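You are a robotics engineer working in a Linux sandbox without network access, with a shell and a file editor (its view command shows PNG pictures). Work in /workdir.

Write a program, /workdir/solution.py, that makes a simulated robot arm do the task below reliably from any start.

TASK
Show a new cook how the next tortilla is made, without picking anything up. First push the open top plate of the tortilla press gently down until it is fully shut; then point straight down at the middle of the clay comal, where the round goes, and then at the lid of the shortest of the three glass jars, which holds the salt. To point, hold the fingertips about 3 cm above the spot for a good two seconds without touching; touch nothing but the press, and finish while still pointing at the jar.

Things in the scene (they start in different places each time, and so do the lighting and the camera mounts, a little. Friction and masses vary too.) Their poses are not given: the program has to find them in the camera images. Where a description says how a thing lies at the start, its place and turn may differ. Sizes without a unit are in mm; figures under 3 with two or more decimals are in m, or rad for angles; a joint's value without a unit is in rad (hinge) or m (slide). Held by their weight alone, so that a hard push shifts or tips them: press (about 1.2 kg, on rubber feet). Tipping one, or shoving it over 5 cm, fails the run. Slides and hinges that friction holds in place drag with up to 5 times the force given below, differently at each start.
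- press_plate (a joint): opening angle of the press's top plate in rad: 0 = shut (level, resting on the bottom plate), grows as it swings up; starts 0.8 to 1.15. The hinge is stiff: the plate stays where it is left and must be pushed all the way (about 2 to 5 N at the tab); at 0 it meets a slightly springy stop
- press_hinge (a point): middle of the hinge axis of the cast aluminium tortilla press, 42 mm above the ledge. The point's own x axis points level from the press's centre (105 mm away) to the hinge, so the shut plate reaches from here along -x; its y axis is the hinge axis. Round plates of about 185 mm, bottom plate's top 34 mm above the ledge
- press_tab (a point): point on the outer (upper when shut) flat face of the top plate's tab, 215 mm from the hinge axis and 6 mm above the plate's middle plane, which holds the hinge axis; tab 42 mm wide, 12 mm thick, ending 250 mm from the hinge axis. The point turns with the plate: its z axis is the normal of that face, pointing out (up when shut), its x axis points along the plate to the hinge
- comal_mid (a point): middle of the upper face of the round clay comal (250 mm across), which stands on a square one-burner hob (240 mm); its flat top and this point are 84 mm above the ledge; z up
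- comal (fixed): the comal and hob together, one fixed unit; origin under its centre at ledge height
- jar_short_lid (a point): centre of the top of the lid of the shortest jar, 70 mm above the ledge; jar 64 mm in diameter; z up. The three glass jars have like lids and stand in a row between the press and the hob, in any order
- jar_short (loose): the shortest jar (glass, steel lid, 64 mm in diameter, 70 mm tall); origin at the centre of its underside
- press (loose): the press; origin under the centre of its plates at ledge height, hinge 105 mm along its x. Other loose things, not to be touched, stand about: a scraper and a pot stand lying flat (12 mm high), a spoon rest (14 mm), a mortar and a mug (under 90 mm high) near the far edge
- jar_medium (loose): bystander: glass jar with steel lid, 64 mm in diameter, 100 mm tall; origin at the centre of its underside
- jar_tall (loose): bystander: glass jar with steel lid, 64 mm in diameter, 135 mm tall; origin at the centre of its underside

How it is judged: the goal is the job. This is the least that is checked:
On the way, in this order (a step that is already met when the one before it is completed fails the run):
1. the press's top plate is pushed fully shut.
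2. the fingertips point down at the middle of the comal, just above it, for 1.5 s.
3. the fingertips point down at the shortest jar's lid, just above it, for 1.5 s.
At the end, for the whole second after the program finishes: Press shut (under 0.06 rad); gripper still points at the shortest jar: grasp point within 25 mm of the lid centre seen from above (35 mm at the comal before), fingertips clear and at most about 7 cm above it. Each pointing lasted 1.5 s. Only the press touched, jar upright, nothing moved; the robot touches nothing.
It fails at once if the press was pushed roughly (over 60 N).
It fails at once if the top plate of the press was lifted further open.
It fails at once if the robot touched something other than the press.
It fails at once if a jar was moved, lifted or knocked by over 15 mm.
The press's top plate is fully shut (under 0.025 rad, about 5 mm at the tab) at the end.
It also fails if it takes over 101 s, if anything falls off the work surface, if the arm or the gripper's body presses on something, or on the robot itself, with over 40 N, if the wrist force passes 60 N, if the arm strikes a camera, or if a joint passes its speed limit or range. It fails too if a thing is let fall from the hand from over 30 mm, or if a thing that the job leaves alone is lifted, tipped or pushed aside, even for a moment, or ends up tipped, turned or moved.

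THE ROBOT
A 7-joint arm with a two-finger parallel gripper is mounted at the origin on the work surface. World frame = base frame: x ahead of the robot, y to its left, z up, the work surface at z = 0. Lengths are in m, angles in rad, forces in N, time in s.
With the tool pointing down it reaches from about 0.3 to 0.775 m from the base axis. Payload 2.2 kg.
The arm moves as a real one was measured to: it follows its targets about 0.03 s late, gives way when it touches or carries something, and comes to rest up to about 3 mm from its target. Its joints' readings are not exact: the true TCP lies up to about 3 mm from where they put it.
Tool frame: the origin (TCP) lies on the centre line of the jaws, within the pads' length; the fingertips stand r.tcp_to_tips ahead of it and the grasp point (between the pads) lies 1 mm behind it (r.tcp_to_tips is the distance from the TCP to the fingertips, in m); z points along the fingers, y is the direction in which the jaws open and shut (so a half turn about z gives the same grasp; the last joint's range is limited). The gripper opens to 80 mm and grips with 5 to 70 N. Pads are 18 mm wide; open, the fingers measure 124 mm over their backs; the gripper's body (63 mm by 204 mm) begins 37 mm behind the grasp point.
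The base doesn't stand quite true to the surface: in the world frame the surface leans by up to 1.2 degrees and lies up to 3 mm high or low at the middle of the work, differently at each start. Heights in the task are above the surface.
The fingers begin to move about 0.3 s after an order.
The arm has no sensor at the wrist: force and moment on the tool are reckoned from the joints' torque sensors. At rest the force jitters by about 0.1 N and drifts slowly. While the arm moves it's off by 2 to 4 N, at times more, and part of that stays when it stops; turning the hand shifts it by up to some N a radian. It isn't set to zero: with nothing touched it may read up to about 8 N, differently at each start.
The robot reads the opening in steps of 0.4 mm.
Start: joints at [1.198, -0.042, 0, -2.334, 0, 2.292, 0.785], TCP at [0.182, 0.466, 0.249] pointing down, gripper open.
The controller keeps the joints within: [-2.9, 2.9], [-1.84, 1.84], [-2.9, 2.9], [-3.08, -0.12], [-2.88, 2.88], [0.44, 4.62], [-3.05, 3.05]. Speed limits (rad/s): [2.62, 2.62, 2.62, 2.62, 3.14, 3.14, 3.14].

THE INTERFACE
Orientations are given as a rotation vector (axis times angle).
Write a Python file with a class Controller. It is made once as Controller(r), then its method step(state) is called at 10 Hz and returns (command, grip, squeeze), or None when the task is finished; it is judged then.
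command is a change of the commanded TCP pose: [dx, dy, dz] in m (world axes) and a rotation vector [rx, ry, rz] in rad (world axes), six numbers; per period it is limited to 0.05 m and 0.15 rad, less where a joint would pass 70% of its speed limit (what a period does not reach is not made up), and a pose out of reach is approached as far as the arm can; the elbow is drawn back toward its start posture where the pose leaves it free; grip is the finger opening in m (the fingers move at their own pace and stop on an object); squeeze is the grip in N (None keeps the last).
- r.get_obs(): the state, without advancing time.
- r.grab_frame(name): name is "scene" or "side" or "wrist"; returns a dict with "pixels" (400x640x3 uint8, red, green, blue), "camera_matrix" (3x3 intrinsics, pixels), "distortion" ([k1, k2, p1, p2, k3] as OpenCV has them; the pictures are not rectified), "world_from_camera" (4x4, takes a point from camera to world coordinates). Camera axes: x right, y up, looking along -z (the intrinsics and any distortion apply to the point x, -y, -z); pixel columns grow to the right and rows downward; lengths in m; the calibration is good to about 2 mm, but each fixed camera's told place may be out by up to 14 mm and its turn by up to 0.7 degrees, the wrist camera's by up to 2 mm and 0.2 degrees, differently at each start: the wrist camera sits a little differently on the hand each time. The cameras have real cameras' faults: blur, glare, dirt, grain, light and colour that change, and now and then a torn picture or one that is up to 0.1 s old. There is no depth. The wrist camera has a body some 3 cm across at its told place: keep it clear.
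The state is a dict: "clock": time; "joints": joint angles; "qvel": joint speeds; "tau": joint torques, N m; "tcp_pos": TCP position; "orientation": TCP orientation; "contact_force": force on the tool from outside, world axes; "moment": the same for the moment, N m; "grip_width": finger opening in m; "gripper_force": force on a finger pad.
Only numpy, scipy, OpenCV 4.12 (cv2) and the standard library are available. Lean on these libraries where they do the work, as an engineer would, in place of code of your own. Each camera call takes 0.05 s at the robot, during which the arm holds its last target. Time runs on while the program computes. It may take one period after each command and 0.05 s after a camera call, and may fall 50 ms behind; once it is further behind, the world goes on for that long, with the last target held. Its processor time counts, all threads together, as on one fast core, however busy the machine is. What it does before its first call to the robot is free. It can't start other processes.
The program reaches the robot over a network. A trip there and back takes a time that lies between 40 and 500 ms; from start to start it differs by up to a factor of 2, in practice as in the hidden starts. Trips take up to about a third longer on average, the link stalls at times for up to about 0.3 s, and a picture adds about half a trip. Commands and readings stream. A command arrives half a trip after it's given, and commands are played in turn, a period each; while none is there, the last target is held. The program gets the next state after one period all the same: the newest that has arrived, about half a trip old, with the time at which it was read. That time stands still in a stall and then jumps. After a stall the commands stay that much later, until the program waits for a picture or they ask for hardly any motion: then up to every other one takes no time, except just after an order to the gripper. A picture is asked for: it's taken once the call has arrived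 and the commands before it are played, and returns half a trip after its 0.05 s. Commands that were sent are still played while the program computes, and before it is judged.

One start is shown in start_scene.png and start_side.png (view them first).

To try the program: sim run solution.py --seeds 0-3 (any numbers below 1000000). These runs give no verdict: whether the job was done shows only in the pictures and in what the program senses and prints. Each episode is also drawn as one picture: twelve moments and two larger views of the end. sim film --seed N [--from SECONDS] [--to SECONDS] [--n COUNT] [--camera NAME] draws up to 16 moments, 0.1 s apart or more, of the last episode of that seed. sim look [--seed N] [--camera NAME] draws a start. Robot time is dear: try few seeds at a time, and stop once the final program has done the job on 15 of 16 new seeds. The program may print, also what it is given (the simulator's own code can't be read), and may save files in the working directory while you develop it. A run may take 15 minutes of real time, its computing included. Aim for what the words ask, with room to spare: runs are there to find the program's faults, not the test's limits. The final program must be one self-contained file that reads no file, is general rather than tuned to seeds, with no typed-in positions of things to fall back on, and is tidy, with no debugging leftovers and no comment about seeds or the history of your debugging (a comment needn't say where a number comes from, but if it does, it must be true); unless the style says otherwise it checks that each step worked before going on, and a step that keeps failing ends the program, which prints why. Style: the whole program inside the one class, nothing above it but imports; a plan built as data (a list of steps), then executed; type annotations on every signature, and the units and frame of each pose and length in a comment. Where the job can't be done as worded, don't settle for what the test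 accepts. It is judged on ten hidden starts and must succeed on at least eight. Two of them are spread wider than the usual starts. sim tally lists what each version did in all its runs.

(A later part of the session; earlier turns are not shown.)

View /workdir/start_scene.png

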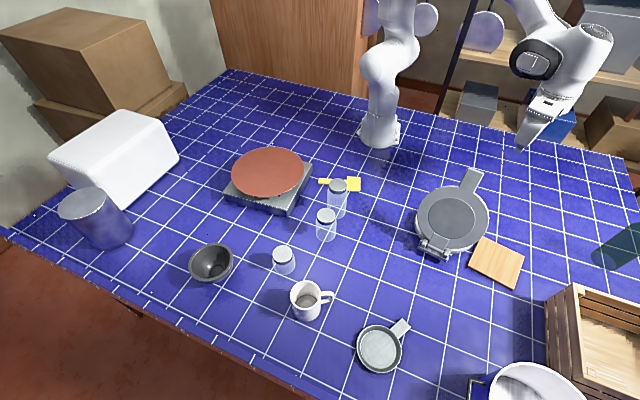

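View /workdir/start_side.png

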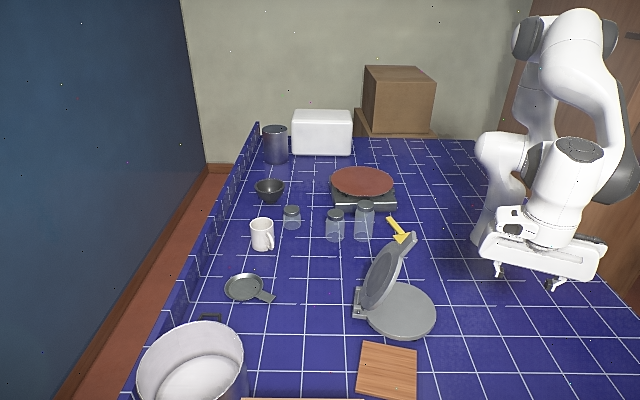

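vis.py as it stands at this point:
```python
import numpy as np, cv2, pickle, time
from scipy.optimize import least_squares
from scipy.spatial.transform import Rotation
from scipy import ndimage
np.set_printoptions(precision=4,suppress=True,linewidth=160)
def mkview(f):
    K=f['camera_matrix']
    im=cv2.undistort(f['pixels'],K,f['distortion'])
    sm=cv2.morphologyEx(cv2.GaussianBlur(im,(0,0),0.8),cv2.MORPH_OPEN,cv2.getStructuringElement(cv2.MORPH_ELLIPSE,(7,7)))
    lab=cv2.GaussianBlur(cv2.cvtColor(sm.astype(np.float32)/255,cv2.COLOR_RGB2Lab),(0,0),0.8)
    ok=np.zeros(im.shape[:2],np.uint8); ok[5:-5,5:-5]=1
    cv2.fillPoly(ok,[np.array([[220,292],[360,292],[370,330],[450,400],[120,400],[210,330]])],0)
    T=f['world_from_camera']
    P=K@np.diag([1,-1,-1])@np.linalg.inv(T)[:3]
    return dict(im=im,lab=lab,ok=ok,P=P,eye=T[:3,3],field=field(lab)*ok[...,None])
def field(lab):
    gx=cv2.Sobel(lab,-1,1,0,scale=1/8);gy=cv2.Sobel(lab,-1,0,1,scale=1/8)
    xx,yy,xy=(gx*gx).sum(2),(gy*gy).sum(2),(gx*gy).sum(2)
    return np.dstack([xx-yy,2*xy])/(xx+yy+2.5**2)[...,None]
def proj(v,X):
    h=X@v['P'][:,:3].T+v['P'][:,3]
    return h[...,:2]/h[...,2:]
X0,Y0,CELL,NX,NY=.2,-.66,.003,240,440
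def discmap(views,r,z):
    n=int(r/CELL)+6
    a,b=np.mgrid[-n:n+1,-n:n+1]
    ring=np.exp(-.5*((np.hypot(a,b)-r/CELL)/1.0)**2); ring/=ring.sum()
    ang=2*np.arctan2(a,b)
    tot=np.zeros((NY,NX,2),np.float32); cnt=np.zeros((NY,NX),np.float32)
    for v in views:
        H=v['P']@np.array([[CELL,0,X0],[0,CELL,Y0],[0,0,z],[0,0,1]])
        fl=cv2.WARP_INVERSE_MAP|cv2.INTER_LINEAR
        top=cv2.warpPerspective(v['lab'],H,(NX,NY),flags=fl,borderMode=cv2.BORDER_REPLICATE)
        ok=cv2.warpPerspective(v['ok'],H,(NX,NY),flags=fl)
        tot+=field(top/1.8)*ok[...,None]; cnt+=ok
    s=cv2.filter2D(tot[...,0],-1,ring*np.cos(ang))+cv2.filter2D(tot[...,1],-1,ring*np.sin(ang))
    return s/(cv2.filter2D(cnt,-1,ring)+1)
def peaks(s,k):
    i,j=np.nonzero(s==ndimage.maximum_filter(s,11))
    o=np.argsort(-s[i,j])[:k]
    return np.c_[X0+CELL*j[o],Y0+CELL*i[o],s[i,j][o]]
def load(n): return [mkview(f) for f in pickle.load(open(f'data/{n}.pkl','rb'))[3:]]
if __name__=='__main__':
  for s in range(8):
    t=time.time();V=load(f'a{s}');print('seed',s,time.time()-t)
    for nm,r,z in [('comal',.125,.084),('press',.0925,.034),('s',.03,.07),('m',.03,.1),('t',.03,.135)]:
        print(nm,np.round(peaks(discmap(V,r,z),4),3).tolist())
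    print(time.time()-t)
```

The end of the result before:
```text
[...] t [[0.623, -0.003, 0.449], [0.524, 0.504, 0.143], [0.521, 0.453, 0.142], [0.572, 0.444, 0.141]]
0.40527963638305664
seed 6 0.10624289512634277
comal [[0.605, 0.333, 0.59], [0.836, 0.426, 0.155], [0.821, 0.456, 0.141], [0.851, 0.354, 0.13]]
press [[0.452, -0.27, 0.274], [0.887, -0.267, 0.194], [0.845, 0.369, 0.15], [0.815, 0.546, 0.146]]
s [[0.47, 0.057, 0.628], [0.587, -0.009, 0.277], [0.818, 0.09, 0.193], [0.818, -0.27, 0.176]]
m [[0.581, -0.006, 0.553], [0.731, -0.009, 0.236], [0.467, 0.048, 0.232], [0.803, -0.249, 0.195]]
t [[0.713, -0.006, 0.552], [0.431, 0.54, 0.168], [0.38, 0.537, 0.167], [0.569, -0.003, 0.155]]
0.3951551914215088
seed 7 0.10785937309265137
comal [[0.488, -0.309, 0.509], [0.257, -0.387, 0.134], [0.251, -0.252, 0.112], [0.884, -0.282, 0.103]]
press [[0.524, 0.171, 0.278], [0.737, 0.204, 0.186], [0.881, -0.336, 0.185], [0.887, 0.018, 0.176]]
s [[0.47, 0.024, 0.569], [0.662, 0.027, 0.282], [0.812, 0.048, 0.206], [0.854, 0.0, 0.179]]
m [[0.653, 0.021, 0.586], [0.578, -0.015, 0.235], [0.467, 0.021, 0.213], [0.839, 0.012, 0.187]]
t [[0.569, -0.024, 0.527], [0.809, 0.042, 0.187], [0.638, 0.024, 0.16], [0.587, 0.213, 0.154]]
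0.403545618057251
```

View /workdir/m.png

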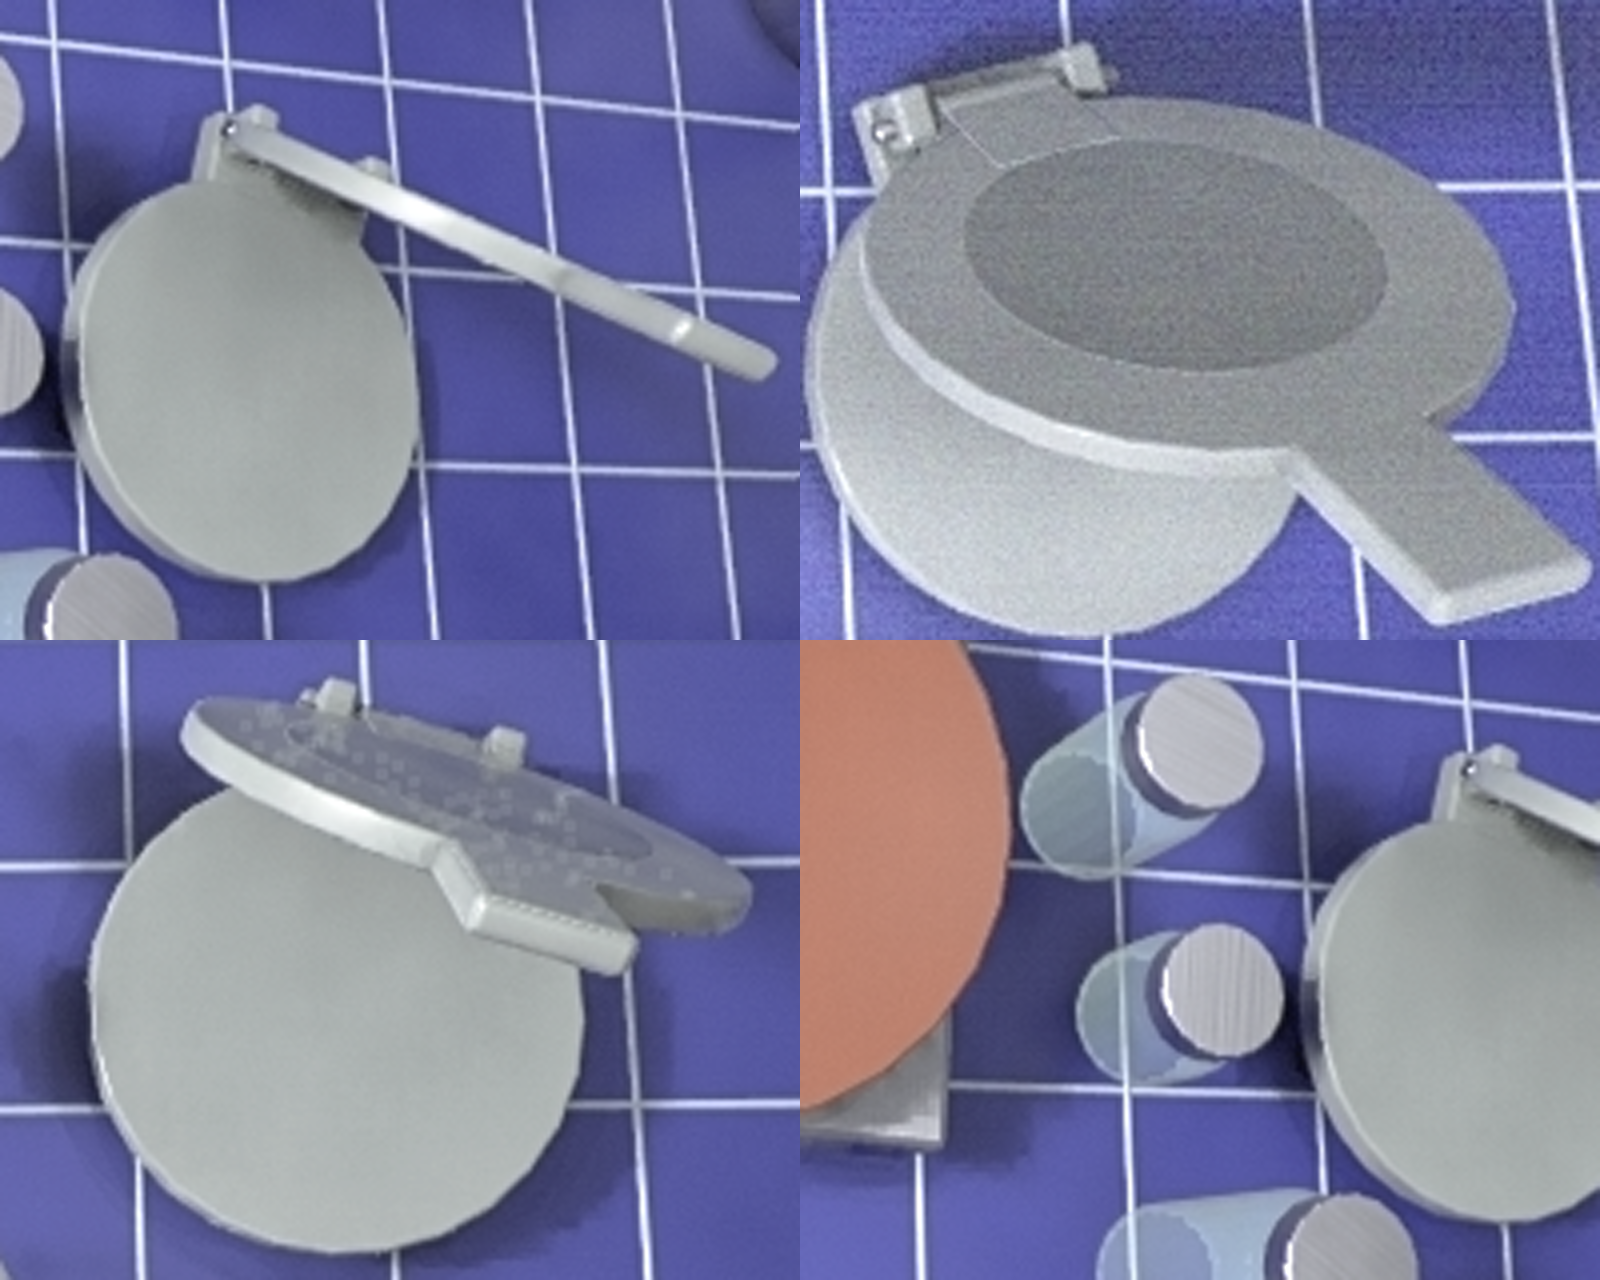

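```bash
cd /workdir; cat > solution.py <<'EOF'
from collections.abc import Callable, Generator, Iterator
from functools import partial
from typing import Any, NamedTuple

import cv2
import numpy as np
from scipy import ndimage
from scipy.optimize import least_squares
from scipy.spatial.transform import Rotation


class Controller:
    """Shuts the tortilla press, then points at the comal and at the shortest jar.

    Things are found by fitting their known outlines to wrist-camera pictures taken from several
    places. Lengths are in m, angles in rad, forces in N and times in s. Positions and
    orientations are in the world frame unless a comment names another.
    """

    class StepError(Exception):
        """A step did not reach its goal and may be tried again."""

    class View(NamedTuple):
        """One rectified wrist picture."""

        lab: np.ndarray  # smoothed Lab colours, with the thin tile joints taken out
        usable: np.ndarray  # 1 where the pixel is clear of the fingers and the border
        projection: np.ndarray  # 3x4, world (m) to pixels
        eye: np.ndarray  # camera position (m, world)

    # TCP change (m and rad, world axes), finger opening (m), squeeze (N).
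    Command = tuple[np.ndarray, float, float]
    Motion = Generator[Command, None, None]
    # Edge points (m, world), their unit tangents (world), and which of them the eye can see.
    Edges = tuple[np.ndarray, np.ndarray, np.ndarray]
    Model = Callable[[np.ndarray, np.ndarray], Edges]

    PERIOD = 0.1  # s
    OPEN = 0.08  # m, finger opening
    SQUEEZE = 20.0  # N

    # Round things: (radius of the top face, its height above the ledge), m.
    DISCS = {
        "comal": (0.125, 0.084),
        "short jar": (0.029, 0.070),
        "medium jar": (0.029, 0.100),
        "tall jar": (0.029, 0.135),
    }
    JARS = ("short jar", "medium jar", "tall jar")
    JAR_RADIUS = 0.032  # m

    # The press, m. Its frame is under the plates' centre at ledge height, x toward the hinge.
    PLATE_RADIUS = 0.0925
    PLATE_HALF_THICKNESS = 0.006
    BOTTOM_PLATE_TOP = 0.034
    HINGE = np.array([0.105, 0.0, 0.042])  # press frame
    TAB_END = 0.250  # from the hinge axis
    TAB_HALF_WIDTH = 0.021
    # Prior spread of a press pose: x, y, z (m), yaw, opening, lean about x, lean about y (rad).
    PRESS_SPREAD = np.array([1.0, 1.0, 0.02, 10.0, 10.0, 0.01, 0.01])

    # The hand, m, tool frame.
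    TIP_HALF_SIZE = np.array([0.009, 0.014])  # x, y of the shut fingertips
    BODY_HALF_SIZE = np.array([0.032, 0.102])  # x, y
    BODY_ABOVE_TIPS = 0.046
    CAMERA_RADIUS = 0.025  # with its mount

    # The searched part of the ledge: corner (m, world x and y), cell (m), cells along x and y.
    MAP_CORNER = np.array([0.2, -0.66])
    MAP_CELL = 0.003
    MAP_SIZE = (240, 440)
    # Survey pictures: (camera position, point looked at), m, world.
    SURVEY = (
        ((0.45, 0.38, 0.63), (0.52, 0.24, 0.05)),
        ((0.48, 0.19, 0.63), (0.60, 0.11, 0.05)),
        ((0.44, 0.00, 0.63), (0.48, 0.00, 0.05)),
        ((0.48, -0.19, 0.63), (0.60, -0.11, 0.05)),
        ((0.45, -0.38, 0.63), (0.52, -0.24, 0.05)),
    )
    MIN_SUPPORT = 0.5  # share of an outline that must lie on edges in the pictures

    # Heights of the fingertips, m.
    OVER_OPEN_PRESS = 0.36  # world z
    OVER_JARS = 0.20  # world z
    POINTING_GAP = 0.03  # above the spot
    POINTING_TIME = 2.6  # s

    # The push: distance of the fingertips from the hinge axis at its start and end, m.
    PUSH_START_RADIUS = 0.228
    PUSH_END_RADIUS = 0.165
    PUSH_LIMIT = 40.0  # N

    def __init__(self, r: Any) -> None:
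        self.robot = r
        self.state = r.get_obs()
        self.position = np.array(self.state["tcp_pos"])  # commanded TCP (m, world)
        self.rotation = Rotation.from_rotvec(self.state["orientation"])  # commanded, world
        self.grip = self.OPEN  # m
        self.tool_from_camera = np.eye(4)  # m; measured by the first step
        self.views: list[Controller.View] = []
        self.tops: dict[str, np.ndarray] = {}  # centres of the discs' top faces (m, world)
        self.press = np.zeros(7)  # pose in the world, ordered as PRESS_SPREAD
        # Each step: what it is for, the action, how often it may be tried.
        plan = [
            ("raise the hand", self.raise_hand, 2),
            ("find the press, the comal and the jars", self.survey, 2),
            ("measure the press", self.measure_press, 2),
            ("shut the press", self.shut_press, 2),
            ("point at the comal", partial(self.point_at, "comal"), 2),
            ("point at the shortest jar", partial(self.point_at, "short jar"), 2),
        ]
        self.commands = self.execute(plan)

    def step(self, state: dict[str, Any]) -> Command | None:
        self.state = state
        return next(self.commands, None)

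    def execute(self, plan: list[tuple[str, Callable[[], Motion], int]]) -> Iterator[Command]:
        """Runs the steps in turn; one that keeps failing ends the program."""
        for name, action, tries in plan:
            for _ in range(tries):
                try:
                    yield from action()
                    print(f"{self.state['clock']:5.1f} s  done: {name}")
                    break
                except self.StepError as error:
                    print(f"{self.state['clock']:5.1f} s  could not {name}: {error}")
            else:
                print(f"Stopping: '{name}' failed {tries} times.")
                return

    # ---------------------------------------------------------------- steps

    def raise_hand(self) -> Motion:
        """Notes where the camera sits on the hand, then rises above everything on the ledge."""
        world_from_camera = self.robot.grab_frame("wrist")["world_from_camera"]
        world_from_tool = self.transform(self.rotation, self.position)
        self.tool_from_camera = np.linalg.inv(world_from_tool) @ world_from_camera
        yield from self.rise_to(self.OVER_OPEN_PRESS)

    def survey(self) -> Motion:
        """Takes pictures across the ledge and finds every thing that matters in them."""
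        for eye, spot in self.SURVEY if not self.views else self.SURVEY[::-1]:
            shift = np.array([0.04, 0.0, 0.0]) * (len(self.views) >= len(self.SURVEY))
            yield from self.look(np.array(eye) + shift, np.array(spot) + shift)
        self.locate_all()

    def measure_press(self) -> Motion:
        """Refines the press's pose with two nearer pictures."""
        centre = self.press[:3] + [0.0, 0.0, 0.1]
        side = np.sign(self.position[1] - centre[1])
        for offset in (0.12 * side, -0.12 * side):
            eye = np.array([np.clip(centre[0], 0.42, 0.58), 0.9 * centre[1] + offset, 0.54])
            yield from self.look(eye, centre)
        press, support = self.fit(self.press_edges, self.press, self.PRESS_SPREAD, self.views)
        if support < self.MIN_SUPPORT:
            raise self.StepError(f"only {support:.0%} of its outline is confirmed")
        print("press", press, press - self.press, support)
        self.press = press

    def shut_press(self) -> Motion:
        self.grip = 0.0
        end = self.plate_point(0.0, self.PUSH_END_RADIUS)
        yaw = self.clearest_yaw(end, self.press[3], self.JARS)
        down = self.pointing_down(yaw)
        turn = yaw - self.press[3]
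        lead = self.TIP_HALF_SIZE @ np.abs([np.cos(turn), np.sin(turn)])
        offset = np.r_[lead * np.cos(self.press[3]), lead * np.sin(self.press[3]), self.robot.tcp_to_tips]
        opening = self.press[4]
        start = self.plate_point(opening + 0.1, self.PUSH_START_RADIUS) + offset
        yield from self.move(np.r_[start[:2], self.OVER_OPEN_PRESS], down)
        yield from self.move(start, down, 0.12)
        yield from self.settle()
        zero = np.array(self.state["contact_force"])
        print("yaw", yaw, "zero", zero)
        for i, angle in enumerate(np.arange(opening + 0.1, 0.08, -0.014)):
            radius = np.interp(angle, [0.08, opening], [self.PUSH_END_RADIUS, self.PUSH_START_RADIUS])
            yield self.command(self.plate_point(angle, radius) + offset, down)
            f = self.state["contact_force"] - zero
            if i % 5 == 0:
                print(round(angle, 2), Rotation.from_rotvec([0, 0, -self.press[3]]).apply(f).round(1), (self.state["tcp_pos"] - self.position).round(4))
            if np.linalg.norm(f) > self.PUSH_LIMIT:
                raise self.StepError("force")
        shut = end[2] + offset[2]
        forces = []
        while self.position[2] > shut - 0.015:
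            yield from self.wait(0.2)
            self.robot.grab_frame("wrist")
            self.state = self.robot.get_obs()
            f = self.state["contact_force"] - zero
            forces.append(f[2])
            print("cmd %.1f act %.1f" % (1e3 * (self.position[2] - shut), 1e3 * (self.state["tcp_pos"][2] - shut)), f.round(1))
            if f[2] > np.median(forces) + 12:
                break
            yield self.command(self.position - [0, 0, 0.002], down)
        yield from self.rise_to(self.OVER_JARS, settle=False)
        self.views = []
        for dy in (0.15, -0.15):
            yield from self.look(np.r_[np.clip(self.press[0], 0.42, 0.58), 0.9 * self.press[1] + dy, 0.40], self.press[:3] + [0, 0, 0.04])
        guess = self.press.copy()
        guess[4] = 0
        press, support = self.fit(self.press_edges, guess, self.PRESS_SPREAD, self.views)
        print("after", press - guess, support)

    def point_at(self, name: str) -> Motion:
        """Holds the shut fingertips straight down, POINTING_GAP above the top of a disc."""
        tips = self.tops[name] + [0.0, 0.0, self.POINTING_GAP]
        others = tuple(jar for jar in self.JARS if jar != name)
        down = self.pointing_down(self.clearest_yaw(tips, np.arctan2(tips[1], tips[0]), others))
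        yield from self.rise_to(self.OVER_JARS, settle=False)
        yield from self.move(np.r_[tips[:2], self.OVER_JARS + self.robot.tcp_to_tips], down)
        yield from self.settle()
        self.views = [self.take_view()]
        print(name, self.tops[name], self.fit(partial(self.disc_edges, self.DISCS[name][0]), self.tops[name], np.array([1, 1, 1]), self.views))
        yield from self.move(tips + [0.0, 0.0, self.robot.tcp_to_tips], down, 0.1)
        yield from self.settle()
        yield from self.wait(self.POINTING_TIME)

    # ---------------------------------------------------------------- motion

    def command(self, position: np.ndarray, rotation: Rotation) -> Command:
        """The command that takes the TCP's target to a pose (m, world) in one period."""
        change = np.r_[position - self.position, (rotation * self.rotation.inv()).as_rotvec()]
        self.position, self.rotation = position, rotation
        return change, self.grip, self.SQUEEZE

    def wait(self, duration: float) -> Motion:
        for _ in range(round(duration / self.PERIOD)):
            yield self.command(self.position, self.rotation)

    def move(self, position: np.ndarray, rotation: Rotation, speed: float = 0.25) -> Motion:
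        """Eases the TCP along a line to a pose (m, world) at a mean speed (m/s)."""
        from_position, from_rotation = self.position, self.rotation
        shift = position - from_position
        turn = (rotation * from_rotation.inv()).as_rotvec()
        duration = max(np.linalg.norm(shift) / speed, np.linalg.norm(turn) / 0.8)  # 0.8 rad/s
        for time in np.linspace(0.0, 1.0, int(duration / self.PERIOD) + 4)[1:]:
            share = time * time * (3.0 - 2.0 * time)
            yield self.command(
                from_position + share * shift, Rotation.from_rotvec(share * turn) * from_rotation
            )

    def rise_to(self, height: float, settle: bool = True) -> Motion:
        """Lifts the fingertips straight up to a height (m, world z) if they are below it."""
        rise = height + self.robot.tcp_to_tips - self.position[2]
        if rise > 0.0:
            yield from self.move(self.position + [0.0, 0.0, rise], self.rotation)

    def settle(self) -> Motion:
        yield from self.wait(0.3)
        self.robot.grab_frame("wrist")
        self.state = self.robot.get_obs()
        print("settle", self.state["tcp_pos"] - self.position)

    def look(self, eye: np.ndarray, spot: np.ndarray) -> Motion:
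        """Adds a picture taken from an eye toward a spot (m, world), with world x up in it."""
        axes, _ = Rotation.align_vectors([eye - spot, [1, 0, 0]], [[0, 0, 1], [0, 1, 0]], [np.inf, 1])
        tool = self.transform(axes, eye) @ np.linalg.inv(self.tool_from_camera)
        yield from self.move(tool[:3, 3], Rotation.from_matrix(tool[:3, :3]))
        yield from self.wait(0.3)
        self.views.append(self.take_view())

    def clearest_yaw(self, tips: np.ndarray, preferred: float, jars: tuple[str, ...]) -> float:
        """The hand's yaw, near a preferred one, that keeps its body and camera off the jars.

        The hand points down with its fingertips at tips (m, world).
        """
        bearing = np.arctan2(tips[1], tips[0])
        yaws = bearing + np.linspace(-1.7, 1.7, 69)  # within the last joint's range
        camera = self.tool_from_camera[:3, 3]  # m, tool frame
        camera_height = tips[2] + self.robot.tcp_to_tips - camera[2] - self.CAMERA_RADIUS
        room = np.full(len(yaws), 0.05)  # m; more than this earns nothing
        for jar in jars:
            top = self.tops[jar]
            lid = self.pointing_down(yaws).inv().apply(top - tips)[:, :2]  # m, tool x and y
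            to_body = np.linalg.norm(np.maximum(np.abs(lid) - self.BODY_HALF_SIZE, 0.0), axis=1)
            to_camera = np.linalg.norm(lid - camera[:2], axis=1) - self.CAMERA_RADIUS
            for beside, height in ((to_body, tips[2] + self.BODY_ABOVE_TIPS), (to_camera, camera_height)):
                room = np.minimum(room, np.maximum(beside - self.JAR_RADIUS, height - top[2]))
        best = np.argmax(room - 0.005 * np.abs(yaws - preferred))
        print("room", room[best], "turn", yaws[best] - preferred)
        return float(yaws[best])

    @staticmethod
    def pointing_down(yaw: float | np.ndarray) -> Rotation:
        """The tool's orientation with its fingers straight down and its x axis at a yaw."""
        return Rotation.from_euler("z", yaw) * Rotation.from_euler("x", np.pi)

    @staticmethod
    def transform(rotation: Rotation, position: np.ndarray) -> np.ndarray:
        matrix = np.eye(4)
        matrix[:3, :3], matrix[:3, 3] = rotation.as_matrix(), position
        return matrix

    # ---------------------------------------------------------------- shapes

    def press_frames(self, press: np.ndarray) -> tuple[np.ndarray, np.ndarray]:
        """World poses (4x4, m) of the press and of its top plate.

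        The plate's frame is at the hinge; the plate reaches along its -x, outer face toward +z.
        """
        base = self.transform(Rotation.from_euler("zxy", press[[3, 5, 6]]), press[:3])
        return base, base @ self.transform(Rotation.from_euler("y", press[4]), self.HINGE)

    def plate_point(self, opening: float, radius: float) -> np.ndarray:
        """The point (m, world) on the plate's outer face a radius (m) from the hinge axis."""
        _, plate = self.press_frames(np.r_[self.press[:4], opening, self.press[5:]])
        return plate[:3] @ [-radius, 0.0, self.PLATE_HALF_THICKNESS, 1.0]

    @staticmethod
    def directions(count: int) -> np.ndarray:
        """Level unit vectors spread evenly round the circle."""
        angles = np.linspace(0.0, 2.0 * np.pi, count, endpoint=False)
        return np.c_[np.cos(angles), np.sin(angles), np.zeros(count)]

    def disc_edges(self, radius: float, centre: np.ndarray, eye: np.ndarray) -> Edges:
        """The rim of a level disc with a radius (m) and a centre (m, world)."""
        outward = self.directions(48)
        return centre + radius * outward, np.cross([0, 0, 1], outward), np.ones(48, bool)

    def slab_edges(
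        self, frame: np.ndarray, outline: np.ndarray, outward: np.ndarray, eye: np.ndarray
    ) -> tuple[np.ndarray, np.ndarray]:
        """Silhouette points (m, world) and tangents of a plate seen from an eye (m, world).

        The outline (m) and its outward normals lie in the plate's middle plane, in its frame.
        """
        axes, origin = frame[:3, :3], frame[:3, 3]
        sight = (eye - origin) @ axes - outline
        face = -np.sign(np.sum(sight * outward, axis=1) * sight[:, 2])
        points = outline + np.outer(face, [0.0, 0.0, self.PLATE_HALF_THICKNESS])
        return points @ axes.T + origin, np.cross([0, 0, 1], outward) @ axes.T

    def press_edges(self, press: np.ndarray, eye: np.ndarray) -> Edges:
        """The silhouettes of the press's two plates and tab seen from an eye (m, world)."""
        base, plate = self.press_frames(press)
        ring = self.directions(48)
        ring = ring[ring[:, 0] < 0.85]  # without the part next to the hinge
        middle = [0.0, 0.0, self.BOTTOM_PLATE_TOP - self.PLATE_HALF_THICKNESS]
        low, low_tangents = self.slab_edges(base, middle + self.PLATE_RADIUS * ring, ring, eye)

        rim = ring[ring[:, 0] > -0.95]  # without the part where the tab joins
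        centre = np.array([-self.HINGE[0], 0.0, 0.0])  # m, plate frame
        along = np.linspace(0.008, 0.045, 5) - self.TAB_END
        half = self.TAB_HALF_WIDTH
        tab = [(x, side * half, 0, 0, side, 0) for x in along for side in (-1, 1)]
        tab = np.array(tab + [(-self.TAB_END, y, 0, -1, 0, 0) for y in np.linspace(-0.7, 0.7, 5) * half])
        high, high_tangents = self.slab_edges(
            plate, np.r_[centre + self.PLATE_RADIUS * rim, tab[:, :3]], np.r_[rim, tab[:, 3:]], eye
        )

        # The top plate hides a point of the bottom plate if the line of sight passes through it.
        local = (np.r_[low, [eye]] - plate[:3, 3]) @ plate[:3, :3]
        points, viewer = local[:-1], local[-1]
        crossing = points + (viewer - points) * (points[:, 2] / (points[:, 2] - viewer[2]))[:, None]
        hidden = (viewer[2] > 0) & (np.linalg.norm(crossing - centre, axis=1) < self.PLATE_RADIUS + 0.008)
        visible = np.r_[~hidden, np.ones(len(high), bool)]
        return np.r_[low, high], np.r_[low_tangents, high_tangents], visible

    # ---------------------------------------------------------------- seeing

    def take_view(self) -> View:
        return self.make_view(self.robot.grab_frame("wrist"), self.grip)

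    def make_view(self, frame: dict[str, Any], grip: float) -> View:
        """Prepares a wrist picture taken with the fingers at an opening (m)."""
        intrinsics, pose = frame["camera_matrix"], frame["world_from_camera"]
        image = cv2.undistort(frame["pixels"], intrinsics, frame["distortion"])
        image = cv2.GaussianBlur(image, (0, 0), 0.8)
        image = cv2.morphologyEx(image, cv2.MORPH_OPEN, cv2.getStructuringElement(cv2.MORPH_ELLIPSE, (7, 7)))
        lab = cv2.GaussianBlur(cv2.cvtColor(np.float32(image) / 255, cv2.COLOR_RGB2Lab), (0, 0), 0.8)

        usable = np.zeros(image.shape[:2], np.uint8)
        usable[5:-5, 5:-5] = 1
        finger = np.array([(-15, 292), (72, 292), (82, 330), (170, 400), (-15, 400)])  # px
        finger = finger + [round(150 * grip / self.OPEN), 0]
        for side in (-1, 1):
            cv2.fillPoly(usable, [finger * [side, 1] + [290, 0]], 0)
        projection = intrinsics @ np.diag([1, -1, -1]) @ np.linalg.inv(pose)[:3]
        return self.View(lab, usable, projection, pose[:3, 3])

    @staticmethod
    def project(view: View, points: np.ndarray) -> np.ndarray:
        """Pixels (column, row) of points (m, world)."""
        rays = points @ view.projection[:, :3].T + view.projection[:, 3]
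        return rays[..., :2] / rays[..., 2:]

    @staticmethod
    def sample(image: np.ndarray, pixels: np.ndarray) -> np.ndarray:
        """The image at a 2-D array of pixels (column, row); zero outside it."""
        return cv2.remap(image, np.float32(pixels), None, cv2.INTER_LINEAR)

    def project_edges(self, view: View, points: np.ndarray, tangents: np.ndarray) -> tuple[np.ndarray, np.ndarray]:
        """Pixels of edge points (m, world) and the edges' unit normals in the picture."""
        pixels = self.project(view, points)
        normals = (self.project(view, points + 1e-3 * tangents) - pixels)[..., ::-1] * [-1, 1]
        return pixels, normals / np.linalg.norm(normals, axis=-1, keepdims=True)

    @staticmethod
    def edge_field(lab: np.ndarray, contrast: float) -> np.ndarray:
        """Per pixel, (cos, sin) of twice the edge normal's angle, faded below a contrast."""
        dx, dy = cv2.Sobel(lab, -1, 1, 0, scale=1 / 8), cv2.Sobel(lab, -1, 0, 1, scale=1 / 8)
        xx, yy, xy = (np.einsum("ijk,ijk->ij", a, b) for a, b in ((dx, dx), (dy, dy), (dx, dy)))
        return np.dstack([xx - yy, 2 * xy]) / (xx + yy + contrast**2)[..., None]

    def circle_candidates(self, radius: float, height: float, count: int) -> np.ndarray:
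        """The likeliest centres (m, world) of a level circle of a radius and height (m).

        All pictures are warped onto the circle's plane, where only its edges coincide.
        """
        cell, (x, y) = self.MAP_CELL, self.MAP_CORNER
        world_from_map = np.array([[cell, 0, x], [0, cell, y], [0, 0, height], [0, 0, 1]])
        field, seen = 0.0, 0.0
        for view in self.views:
            warp = partial(
                cv2.warpPerspective,
                M=view.projection @ world_from_map,
                dsize=self.MAP_SIZE,
                flags=cv2.WARP_INVERSE_MAP | cv2.INTER_LINEAR,
                borderMode=cv2.BORDER_REPLICATE,
            )
            usable = np.float32(warp(view.usable))
            field = field + self.edge_field(warp(view.lab), 4.5) * usable[..., None]
            seen = seen + usable
        reach = int(radius / cell) + 6
        rows, columns = np.mgrid[-reach : reach + 1, -reach : reach + 1]
        ring = np.exp(-0.5 * (np.hypot(rows, columns) - radius / cell) ** 2)
        ring /= ring.sum()
        twice = 2 * np.arctan2(rows, columns)
        score = cv2.filter2D(field[..., 0], -1, ring * np.cos(twice))
        score += cv2.filter2D(field[..., 1], -1, ring * np.sin(twice))
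        score /= cv2.filter2D(seen, -1, ring) + 1.0
        rows, columns = np.nonzero(score == ndimage.maximum_filter(score, 11))
        best = np.argsort(-score[rows, columns])[:count]
        return np.c_[x + cell * columns[best], y + cell * rows[best], np.full(len(best), height)]

    def match_edges(self, view: View, edges: Edges, reach: float) -> tuple[np.ndarray, np.ndarray, np.ndarray, np.ndarray]:
        """Looks across each model edge, within a reach (px), for the edge in the picture.

        Returns the model normals, the shifts (px) along them, which points are in sight and for
        which of those an edge was found.
        """
        points, tangents, visible = edges
        pixels, normals = self.project_edges(view, points, tangents)
        shifts = np.arange(-reach, reach + 0.1, 0.5)
        line = pixels[:, None] + shifts[:, None] * normals[:, None]
        across, along = 0.5 * normals[:, None], 0.5 * normals[:, None, ::-1] * [-1, 1]
        change, drift = (
            np.linalg.norm(self.sample(view.lab, line + d) - self.sample(view.lab, line - d), axis=2)
            for d in (across, along)
        )
        peak = np.zeros(change.shape, bool)
        peak[:, 1:-1] = (change[:, 1:-1] >= change[:, :-2]) & (change[:, 1:-1] >= change[:, 2:])
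        peak &= (change > 1.5) & (change > 2.0 * drift)
        merit = peak * np.sqrt(change) * np.exp(-((shifts / reach) ** 2))
        in_sight = visible & self.sample(view.usable, line).all(axis=1)
        return normals, shifts[merit.argmax(axis=1)], in_sight, in_sight & peak.any(axis=1)

    def fit(self, model: Model, guess: np.ndarray, spread: np.ndarray, views: list[View]) -> tuple[np.ndarray, float]:
        """Pulls a model's pose onto the edges in the views.

        Returns the pose and the share of the outline in sight that lies on an edge.
        """
        def residuals(pose: np.ndarray) -> np.ndarray:
            errors = [
                np.sum((self.project(view, model(pose, view.eye)[0][found]) - target) * normals, axis=1)
                for view, found, target, normals in matches
            ]
            return np.concatenate(errors + [(pose - guess) / spread])

        pose = guess
        for reach in (10.0, 6.0, 4.0):  # px
            matches = []
            for view in views:
                edges = model(pose, view.eye)
                normals, shifts, _, found = self.match_edges(view, edges, reach)
                target = self.project(view, edges[0]) + shifts[:, None] * normals
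                matches.append((view, found, target[found], normals[found]))
            pose = least_squares(residuals, pose, loss="soft_l1", f_scale=0.7, x_scale="jac", max_nfev=6).x
        confirmed, expected = 0, 0
        for view in views:
            _, shifts, in_sight, found = self.match_edges(view, model(pose, view.eye), 3.0)
            confirmed += np.sum(found & (np.abs(shifts) <= 1.5))
            expected += np.sum(in_sight)
        return pose, confirmed / max(expected, len(edges[0]))

    def find_disc(self, name: str) -> np.ndarray:
        """The centre (m, world) of the top face of one of the DISCS."""
        radius, height = self.DISCS[name]
        best, best_support = None, 0.0
        for guess in self.circle_candidates(radius, height, 3):
            top, support = self.fit(partial(self.disc_edges, radius), guess, np.ones(3), self.views)
            print("  ", name, top, round(support, 2))
            if abs(top[2] - height) < 0.014 and support > best_support:
                best, best_support = top, support
        if best_support < self.MIN_SUPPORT:
            raise self.StepError(f"the {name} is not to be seen")
        return best

    def find_press(self) -> np.ndarray:
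        """The press's pose: tries every yaw and opening at each likely bottom plate."""
        fields = [self.edge_field(view.lab, 2.5) * view.usable[..., None] for view in self.views]
        fields = [cv2.GaussianBlur(field, (0, 0), 2.0) for field in fields]
        centres = self.circle_candidates(self.PLATE_RADIUS, self.BOTTOM_PLATE_TOP, 8) * [1, 1, 0]
        yaws = np.radians(np.arange(-180, 180, 4))
        openings = np.arange(0.76, 1.2, 0.04)
        turns = Rotation.from_euler("z", yaws).as_matrix()
        scores = np.zeros((len(centres), len(yaws), len(openings)))
        overhead = np.array([0.0, 0.0, 1.0])  # m, press frame
        for index, opening in enumerate(openings):
            points, tangents, visible = self.press_edges(np.r_[0, 0, 0, 0, opening, 0, 0], overhead)
            points = np.einsum("yij,pj->ypi", turns, points[visible]) + centres[:, None, None]
            tangents = np.einsum("yij,pj->ypi", turns, tangents[visible])
            for view, field in zip(self.views, fields):
                pixels, normals = self.project_edges(view, points, tangents)
                cos, sin = normals[..., 0], normals[..., 1]
                edge = self.sample(field, pixels.reshape(-1, *pixels.shape[2:])).reshape(pixels.shape)
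                scores[..., index] += np.sum(edge[..., 0] * (cos**2 - sin**2) + edge[..., 1] * 2 * cos * sin, axis=-1)
        centre, yaw, opening = np.unravel_index(scores.argmax(), scores.shape)
        guess = np.r_[centres[centre], yaws[yaw], openings[opening], 0.0, 0.0]
        press, support = self.fit(self.press_edges, guess, self.PRESS_SPREAD, self.views)
        print("   press", scores.max(axis=(1, 2)).round(), guess[:5], press, round(support, 2))
        if support < self.MIN_SUPPORT:
            raise self.StepError("the press is not to be seen")
        return press

    def locate_all(self) -> None:
        self.tops = {name: self.find_disc(name) for name in self.DISCS}
        self.press = self.find_press()
EOF
cat > off.py <<'EOF'
import sys,pickle,time,numpy as np,cv2
from functools import partial
from solution import Controller
np.set_printoptions(precision=4,suppress=True,linewidth=170)
cv2.setNumThreads(1)
class Rb:
    tcp_to_tips=.008
    def get_obs(s): return dict(tcp_pos=np.zeros(3),orientation=np.zeros(3))
def load(n):
    L=pickle.load(open(f'data/{n}.pkl','rb'))
    L=L[3:] if n[0]=='a' else [f for f in L if f.get('view')][:5]
    c=Controller(Rb()); c.views=[c.make_view(f,f.get('grip',0.)) for f in L]
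    return c,L
def draw(c,f,v):
    im=cv2.undistort(f['pixels'],f['camera_matrix'],f['distortion'])[...,::-1].copy()
    im[v.usable==0]//=2
    E=[(c.press_edges(c.press,v.eye),(0,255,0))]+[(c.disc_edges(c.DISCS[k][0],t,v.eye),(0,0,255) if k=='short jar' else (0,200,0)) for k,t in c.tops.items()]
    for (p,t,vis),col in E:
        for q in c.project(v,p[vis]):
            if abs(q).max()<2000: cv2.circle(im,(int(q[0]*16),int(q[1]*16)),14,col,-1,cv2.LINE_AA,4)
    return im
if __name__=='__main__':
  rows=[]
  for n in sys.argv[1:]:
    c,L=load(n); print(n); t=time.process_time()
    try: c.locate_all()
    except c.StepError as e: print('FAIL',e)
    print('cpu',round(time.process_time()-t,2))
    rows.append(np.hstack([draw(c,L[i],c.views[i]) for i in (0,2,4)]))
  for k in range(0,len(rows),4): cv2.imwrite(f'm{k//4}.png',np.vstack(rows[k:k+4]))
EOF
OMP_NUM_THREADS=1 python3 off.py a{0..7}
```

View /workdir/m0.png

```text
a0
   comal [0.4722 0.1795 0.0852] 0.73
   comal [ 0.4645 -0.3528  0.0784] 0.19
   comal [ 0.8806 -0.2537  0.0683] 0.33
   short jar [ 0.5903 -0.0129  0.0684] 0.94
   short jar [ 0.6796 -0.1203  0.0966] 0.97
   short jar [0.4594 0.0008 0.077 ] 0.3
   medium jar [ 0.6796 -0.1202  0.0967] 0.97
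   medium jar [ 0.4605 -0.0224  0.1325] 0.92
   medium jar [ 0.4602 -0.0439  0.0927] 0.34
   tall jar [ 0.4603 -0.0233  0.1342] 0.92
   tall jar [ 0.4035 -0.0324  0.1318] 0.23
   tall jar [ 0.4045 -0.0105  0.1443] 0.31
   press [115.  40.  27.  27.  26.  25.  35.  41.] [ 0.467  -0.363   0.     -0.5585  1.16  ] [ 0.4681 -0.3684 -0.0052 -0.5724  1.1719 -0.0094 -0.018 ] 0.65
cpu 1.0
a1
   comal [ 0.5692 -0.1507  0.0806] 0.92
   comal [0.4276 0.1713 0.0779] 0.27
   comal [ 0.8089 -0.2218  0.0752] 0.2
   short jar [0.6482 0.0898 0.063 ] 0.99
   short jar [0.8142 0.1312 0.1261] 1.0
   short jar [0.3334 0.0021 0.1006] 0.93
   medium jar [0.3332 0.0019 0.1004] 0.96
   medium jar [0.8141 0.1311 0.1262] 1.0
   medium jar [0.6483 0.0898 0.063 ] 0.98
   tall jar [0.814  0.131  0.1263] 1.0
   tall jar [0.3455 0.027  0.1426] 0.28
   tall jar [0.39   0.4788 0.1755] 0.29
   press [140.  13.  17.  14.  22.  32.  48.  44.] [0.452  0.177  0.     0.2793 0.84  ] [ 0.4515  0.1809 -0.0014  0.315   0.8079 -0.0109  0.0315] 0.72
cpu 1.0
a2
   comal [0.4516 0.2912 0.0812] 0.92
   comal [0.589  0.5111 0.0631] 0.25
   comal [ 0.466  -0.337   0.0822] 0.16
   short jar [0.5487 0.0644 0.065 ] 0.96
   short jar [ 0.5478 -0.0322  0.0938] 0.92
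   short jar [0.8243 0.0033 0.0784] 0.42
   medium jar [ 0.5478 -0.0322  0.0937] 0.93
   medium jar [0.6381 0.0115 0.1295] 0.92
   medium jar [0.8148 0.0125 0.0946] 0.43
   tall jar [0.6381 0.0114 0.1295] 0.92
   tall jar [0.5336 0.0043 0.1388] 0.35
   tall jar [ 0.5388 -0.0493  0.1353] 0.18
   press [108.  22.  18.  22.  38.  24.  18.  20.] [ 0.479  -0.327   0.     -0.6283  1.08  ] [ 0.4793 -0.3318 -0.0093 -0.6387  1.064  -0.0005 -0.0016] 0.76
cpu 0.97
a3
   comal [ 0.4647 -0.2373  0.0753] 0.95
   comal [0.2006 0.2386 0.0882] 0.21
   comal [0.3758 0.2966 0.069 ] 0.31
   short jar [ 0.5373 -0.0502  0.0621] 0.96
   short jar [0.6892 0.0274 0.0954] 0.95
   short jar [0.7807 0.0421 0.0647] 0.37
   medium jar [0.6891 0.0274 0.0955] 0.95
   medium jar [0.5488 0.0554 0.1288] 0.85
   medium jar [0.8052 0.0145 0.0988] 0.35
   tall jar [0.5486 0.0552 0.1293] 0.87
   tall jar [0.3812 0.201  0.1468] 0.26
   tall jar [ 0.5195 -0.0019  0.1398] 0.25
   press [98. 22. 26. 35. 34. 53. 28. 19.] [0.404  0.291  0.     0.0698 0.84  ] [ 0.4031  0.2924  0.0011  0.1044  0.793  -0.0402  0.0079] 0.67
cpu 1.08
a4
   comal [0.6287 0.2224 0.08  ] 0.9
   comal [0.8434 0.1002 0.0839] 0.26
   comal [0.819  0.3799 0.0811] 0.34
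   short jar [ 0.5668 -0.0031  0.0679] 0.99
   short jar [0.6614 0.0218 0.0962] 0.94
   short jar [0.4515 0.0124 0.0834] 0.35
   medium jar [0.6614 0.0217 0.0962] 0.94
   medium jar [ 0.4522 -0.0071  0.1323] 0.87
   medium jar [ 0.5668 -0.0031  0.0679] 1.0
   tall jar [ 0.452  -0.0084  0.135 ] 0.95
   tall jar [0.6218 0.4071 0.1348] 0.28
   tall jar [0.6613 0.0215 0.0967] 0.93
   press [173.  18.  26.  22.  46.  29.  46.  50.] [ 0.566  -0.168   0.     -0.2793  1.04  ] [ 0.5673 -0.1694  0.0017 -0.3024  0.9887 -0.0012  0.026 ] 0.79
cpu 1.0
a5
   comal [ 0.5947 -0.2405  0.0753] 0.96
   comal [ 0.8256 -0.172   0.0896] 0.24
   comal [0.7692 0.4729 0.0862] 0.31
   short jar [ 0.5425 -0.0442  0.0639] 0.93
   short jar [ 0.7271 -0.0534  0.0933] 0.92
   short jar [ 0.7846 -0.2816  0.0749] 0.39
   medium jar [ 0.7271 -0.0534  0.0933] 0.94
   medium jar [ 0.6254 -0.0019  0.1297] 0.9
   medium jar [ 0.5422 -0.0441  0.0638] 0.93
   tall jar [ 0.6254 -0.002   0.1297] 0.9
   tall jar [0.5376 0.5388 0.032 ] 0.31
   tall jar [0.5762 0.4503 0.1179] 0.23
   press [155.  23.  34.  16.  29.  27.  22.  29.] [ 0.518   0.15    0.     -0.1396  1.16  ] [ 0.5203  0.1514 -0.0005 -0.1585  1.1488  0.0128  0.0162] 0.75
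cpu 0.97
a6
   comal [0.6066 0.3345 0.0823] 0.95
   comal [0.8319 0.42   0.0927] 0.33
   comal [0.822  0.4613 0.0795] 0.33
   short jar [0.4698 0.0566 0.0703] 1.0
   short jar [ 0.5804 -0.0073  0.0983] 0.98
   short jar [0.8128 0.0856 0.0752] 0.32
   medium jar [ 0.5803 -0.0074  0.0981] 0.98
   medium jar [0.4698 0.0566 0.0703] 1.0
   medium jar [ 0.7166 -0.005   0.1309] 0.98
   tall jar [ 0.7166 -0.0049  0.1308] 0.97
   tall jar [0.4291 0.5251 0.1658] 0.25
   tall jar [0.3541 0.563  0.0208] 0.31
   press [114.  37.  31.  15.  24.  43.  48.  39.] [ 0.452  -0.27    0.      0.1396  0.96  ] [ 0.4542 -0.2749 -0.0014  0.1355  0.8985 -0.0107  0.0224] 0.68
cpu 1.04
a7
   comal [ 0.4902 -0.3107  0.0766] 0.96
   comal [ 0.2569 -0.3887  0.0791] 0.25
   comal [ 0.2492 -0.2527  0.0807] 0.23
   short jar [0.4697 0.0234 0.0669] 0.98
   short jar [0.6541 0.022  0.0972] 0.98
   short jar [0.8098 0.0421 0.0764] 0.29
   medium jar [0.6541 0.022  0.0972] 0.99
   medium jar [ 0.5717 -0.0243  0.131 ] 0.93
   medium jar [0.4697 0.0233 0.067 ] 0.98
   tall jar [ 0.5716 -0.0245  0.1315] 0.95
   tall jar [0.8077 0.0418 0.1337] 0.39
   tall jar [0.6484 0.0219 0.1089] 0.5
   press [149.  54.  35.  29.  22.  18.  16.  59.] [ 0.524   0.171   0.     -0.4189  1.    ] [ 0.5265  0.1736  0.0005 -0.4201  0.9577  0.0247  0.0126] 0.74
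cpu 1.02
```

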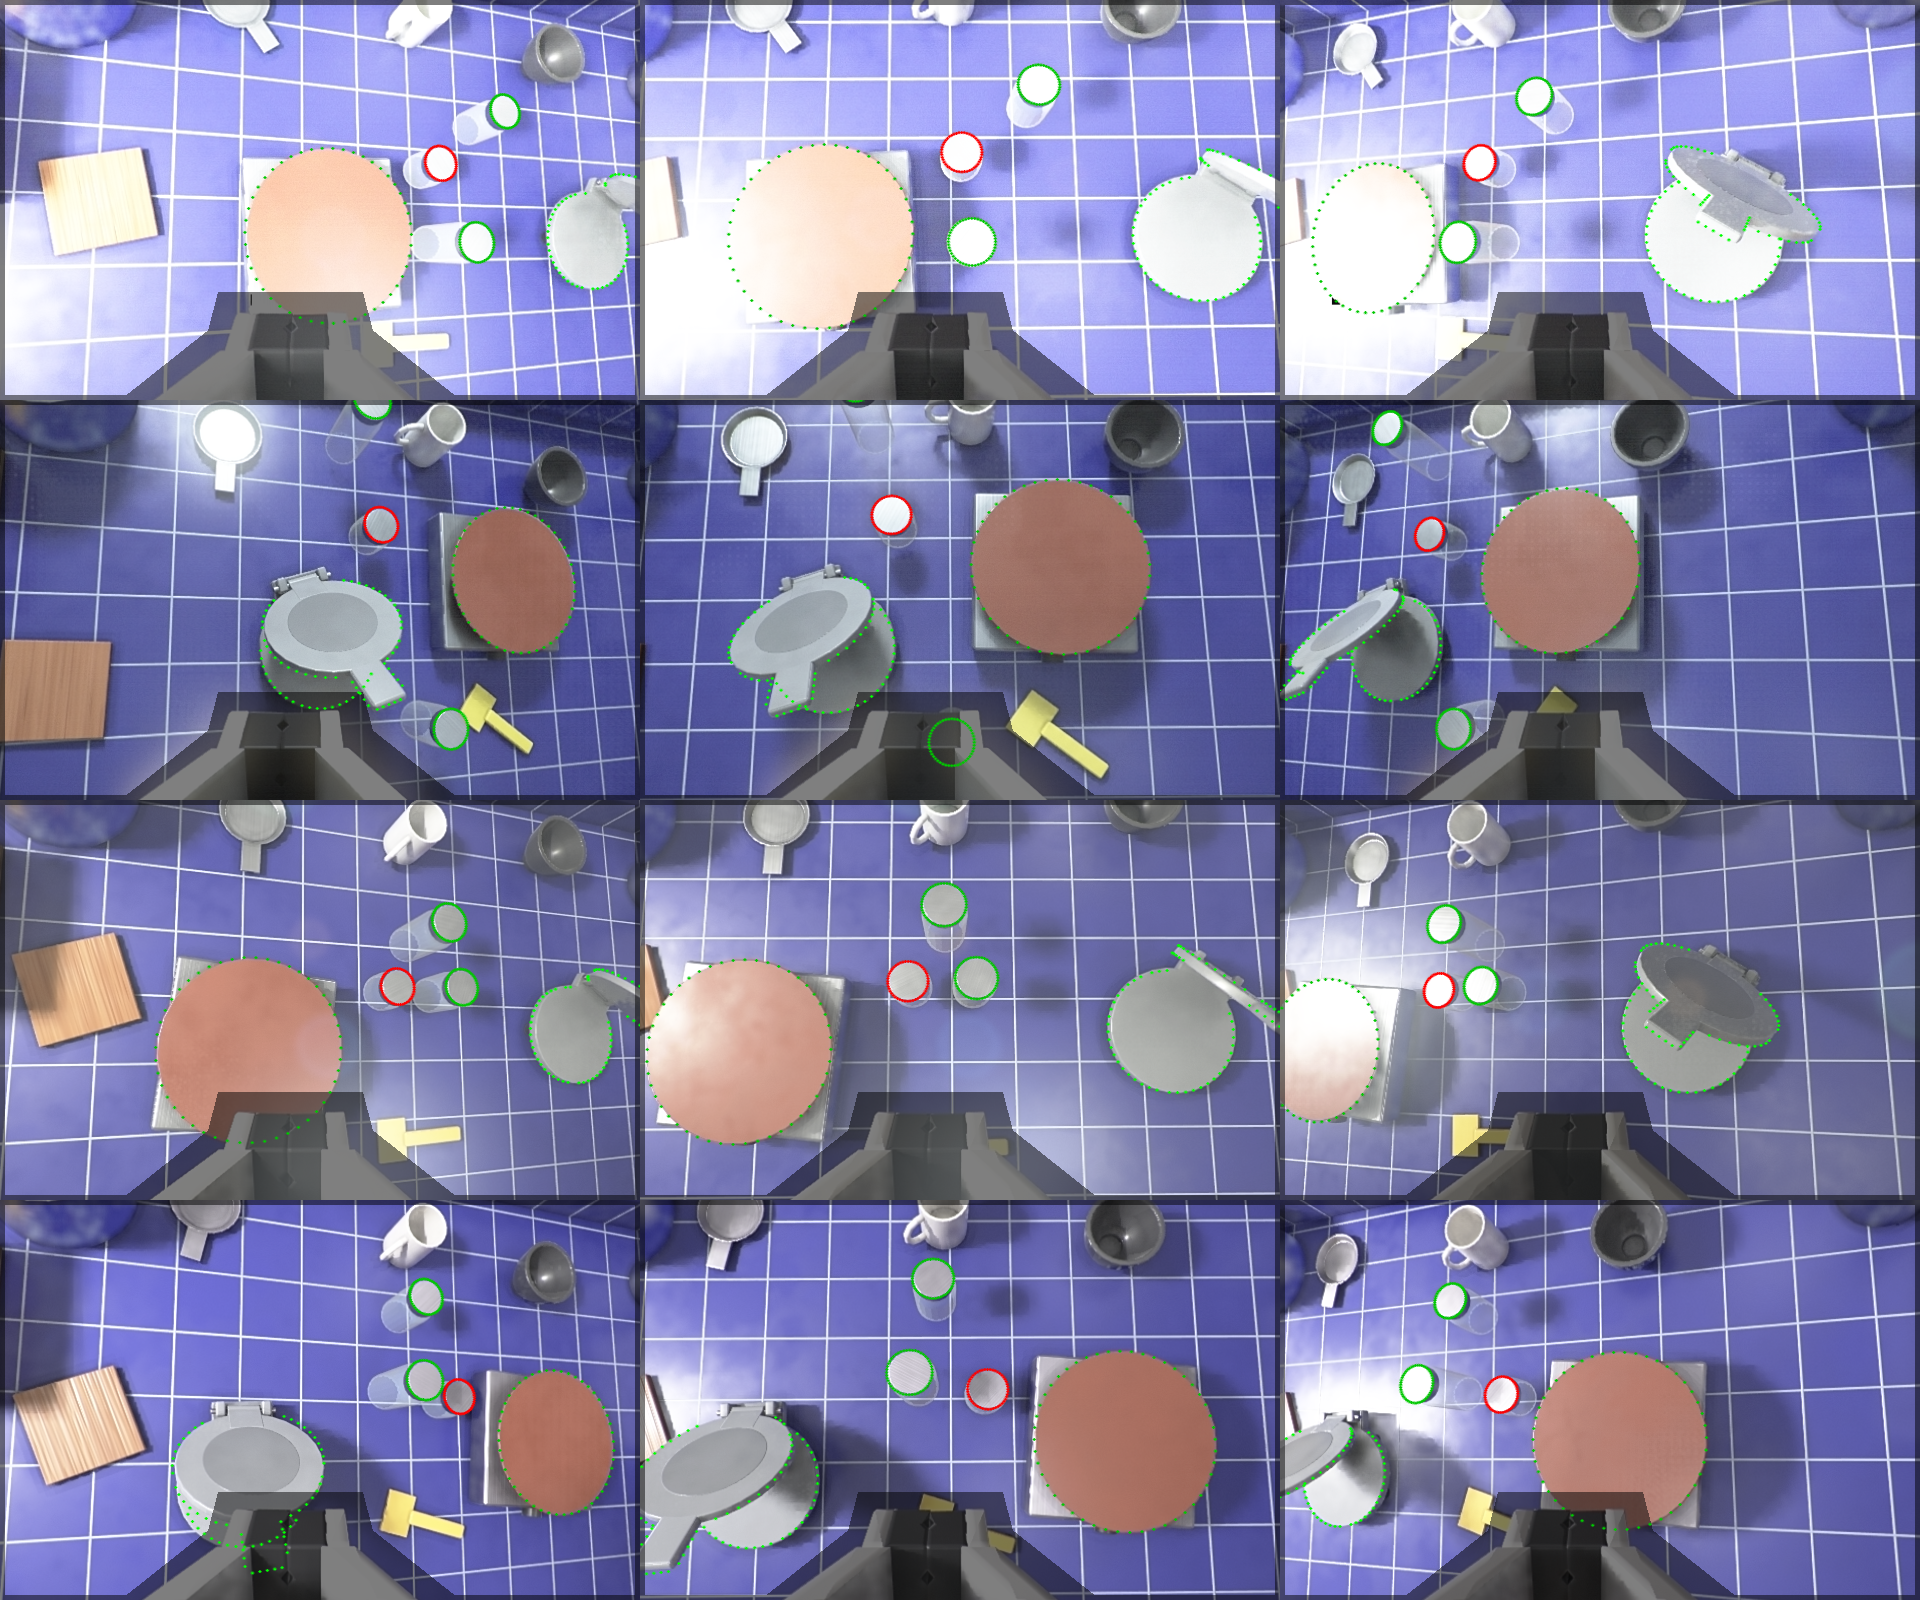

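```bash
cd /workdir; cat > cal.py <<'EOF'
from off import *
import io,contextlib
C=[]
for s in range(8):
    c,L=load(f'a{s}')
    with contextlib.redirect_stdout(io.StringIO()): c.locate_all()
    C.append(c)
for nm in ['comal','short jar','tall jar']:
    r0,h=Controller.DISCS[nm]; out=[]
    for c in C:
        p,s=c.fit(lambda p,e:c.disc_edges(p[3],p[:3],e),np.r_[c.tops[nm],r0],np.ones(4),c.views); out.append([p[2]-h,p[3],s])
    print(nm,np.mean(out,0),np.std(out,0))
out=[]
for c in C:
    def m(p,e):
        c.PLATE_RADIUS,c.PLATE_HALF_THICKNESS,c.TAB_END,c.TAB_HALF_WIDTH,c.BOTTOM_PLATE_TOP=p[7:]
        return c.press_edges(p[:7],e)
    p,s=c.fit(m,np.r_[c.press[:5],0,0,.0925,.006,.25,.021,.034],np.r_[1,1,1,10,10,.002,.002,np.ones(5)],c.views); out.append(np.r_[p[2:],s]); print(out[-1])
print(np.mean(out,0))
EOF
OMP_NUM_THREADS=1 python3 cal.py
```

```text
comal [-0.004   0.1247  0.9161] [0.0034 0.0003 0.0786]
short jar [-0.0034  0.028   0.9682] [0.0026 0.0002 0.0242]
tall jar [-0.0037  0.028   0.9635] [0.0027 0.0003 0.0342]
[-0.0133 -0.5756  1.156   0.0015  0.0001  0.0949  0.0063  0.2292  0.018   0.0407  0.789 ]
[-0.0035  0.3089  0.8345  0.0017  0.0006  0.0925  0.0048  0.2469  0.0194  0.0384  0.7493]
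[-0.0093 -0.6386  1.0632 -0.0001 -0.0006  0.0926  0.006   0.2376  0.0209  0.0341  0.7568]
[ 0.0013  0.0753  0.801  -0.0109 -0.0001  0.0916  0.0043 -0.0025  0.0256  0.0307  0.5631]
[ 0.002  -0.3022  0.9919  0.0003  0.0016  0.0925  0.0059  0.2479  0.0208  0.034   0.5938]
[-0.0043 -0.1602  1.16    0.0096 -0.0022  0.0946  0.005   0.2497  0.0196  0.0355  0.8119]
[-0.0049  0.1337  0.9099 -0.0008  0.0054  0.0944  0.0056  0.261   0.0216  0.0376  0.7003]
[ 0.0001 -0.4249  0.965   0.0142 -0.0055  0.0934  0.0039  0.2512  0.02    0.0378  0.8016]
[-0.004  -0.1979  0.9852  0.0019 -0.0001  0.0933  0.0052  0.2151  0.0207  0.0361  0.7207]
```

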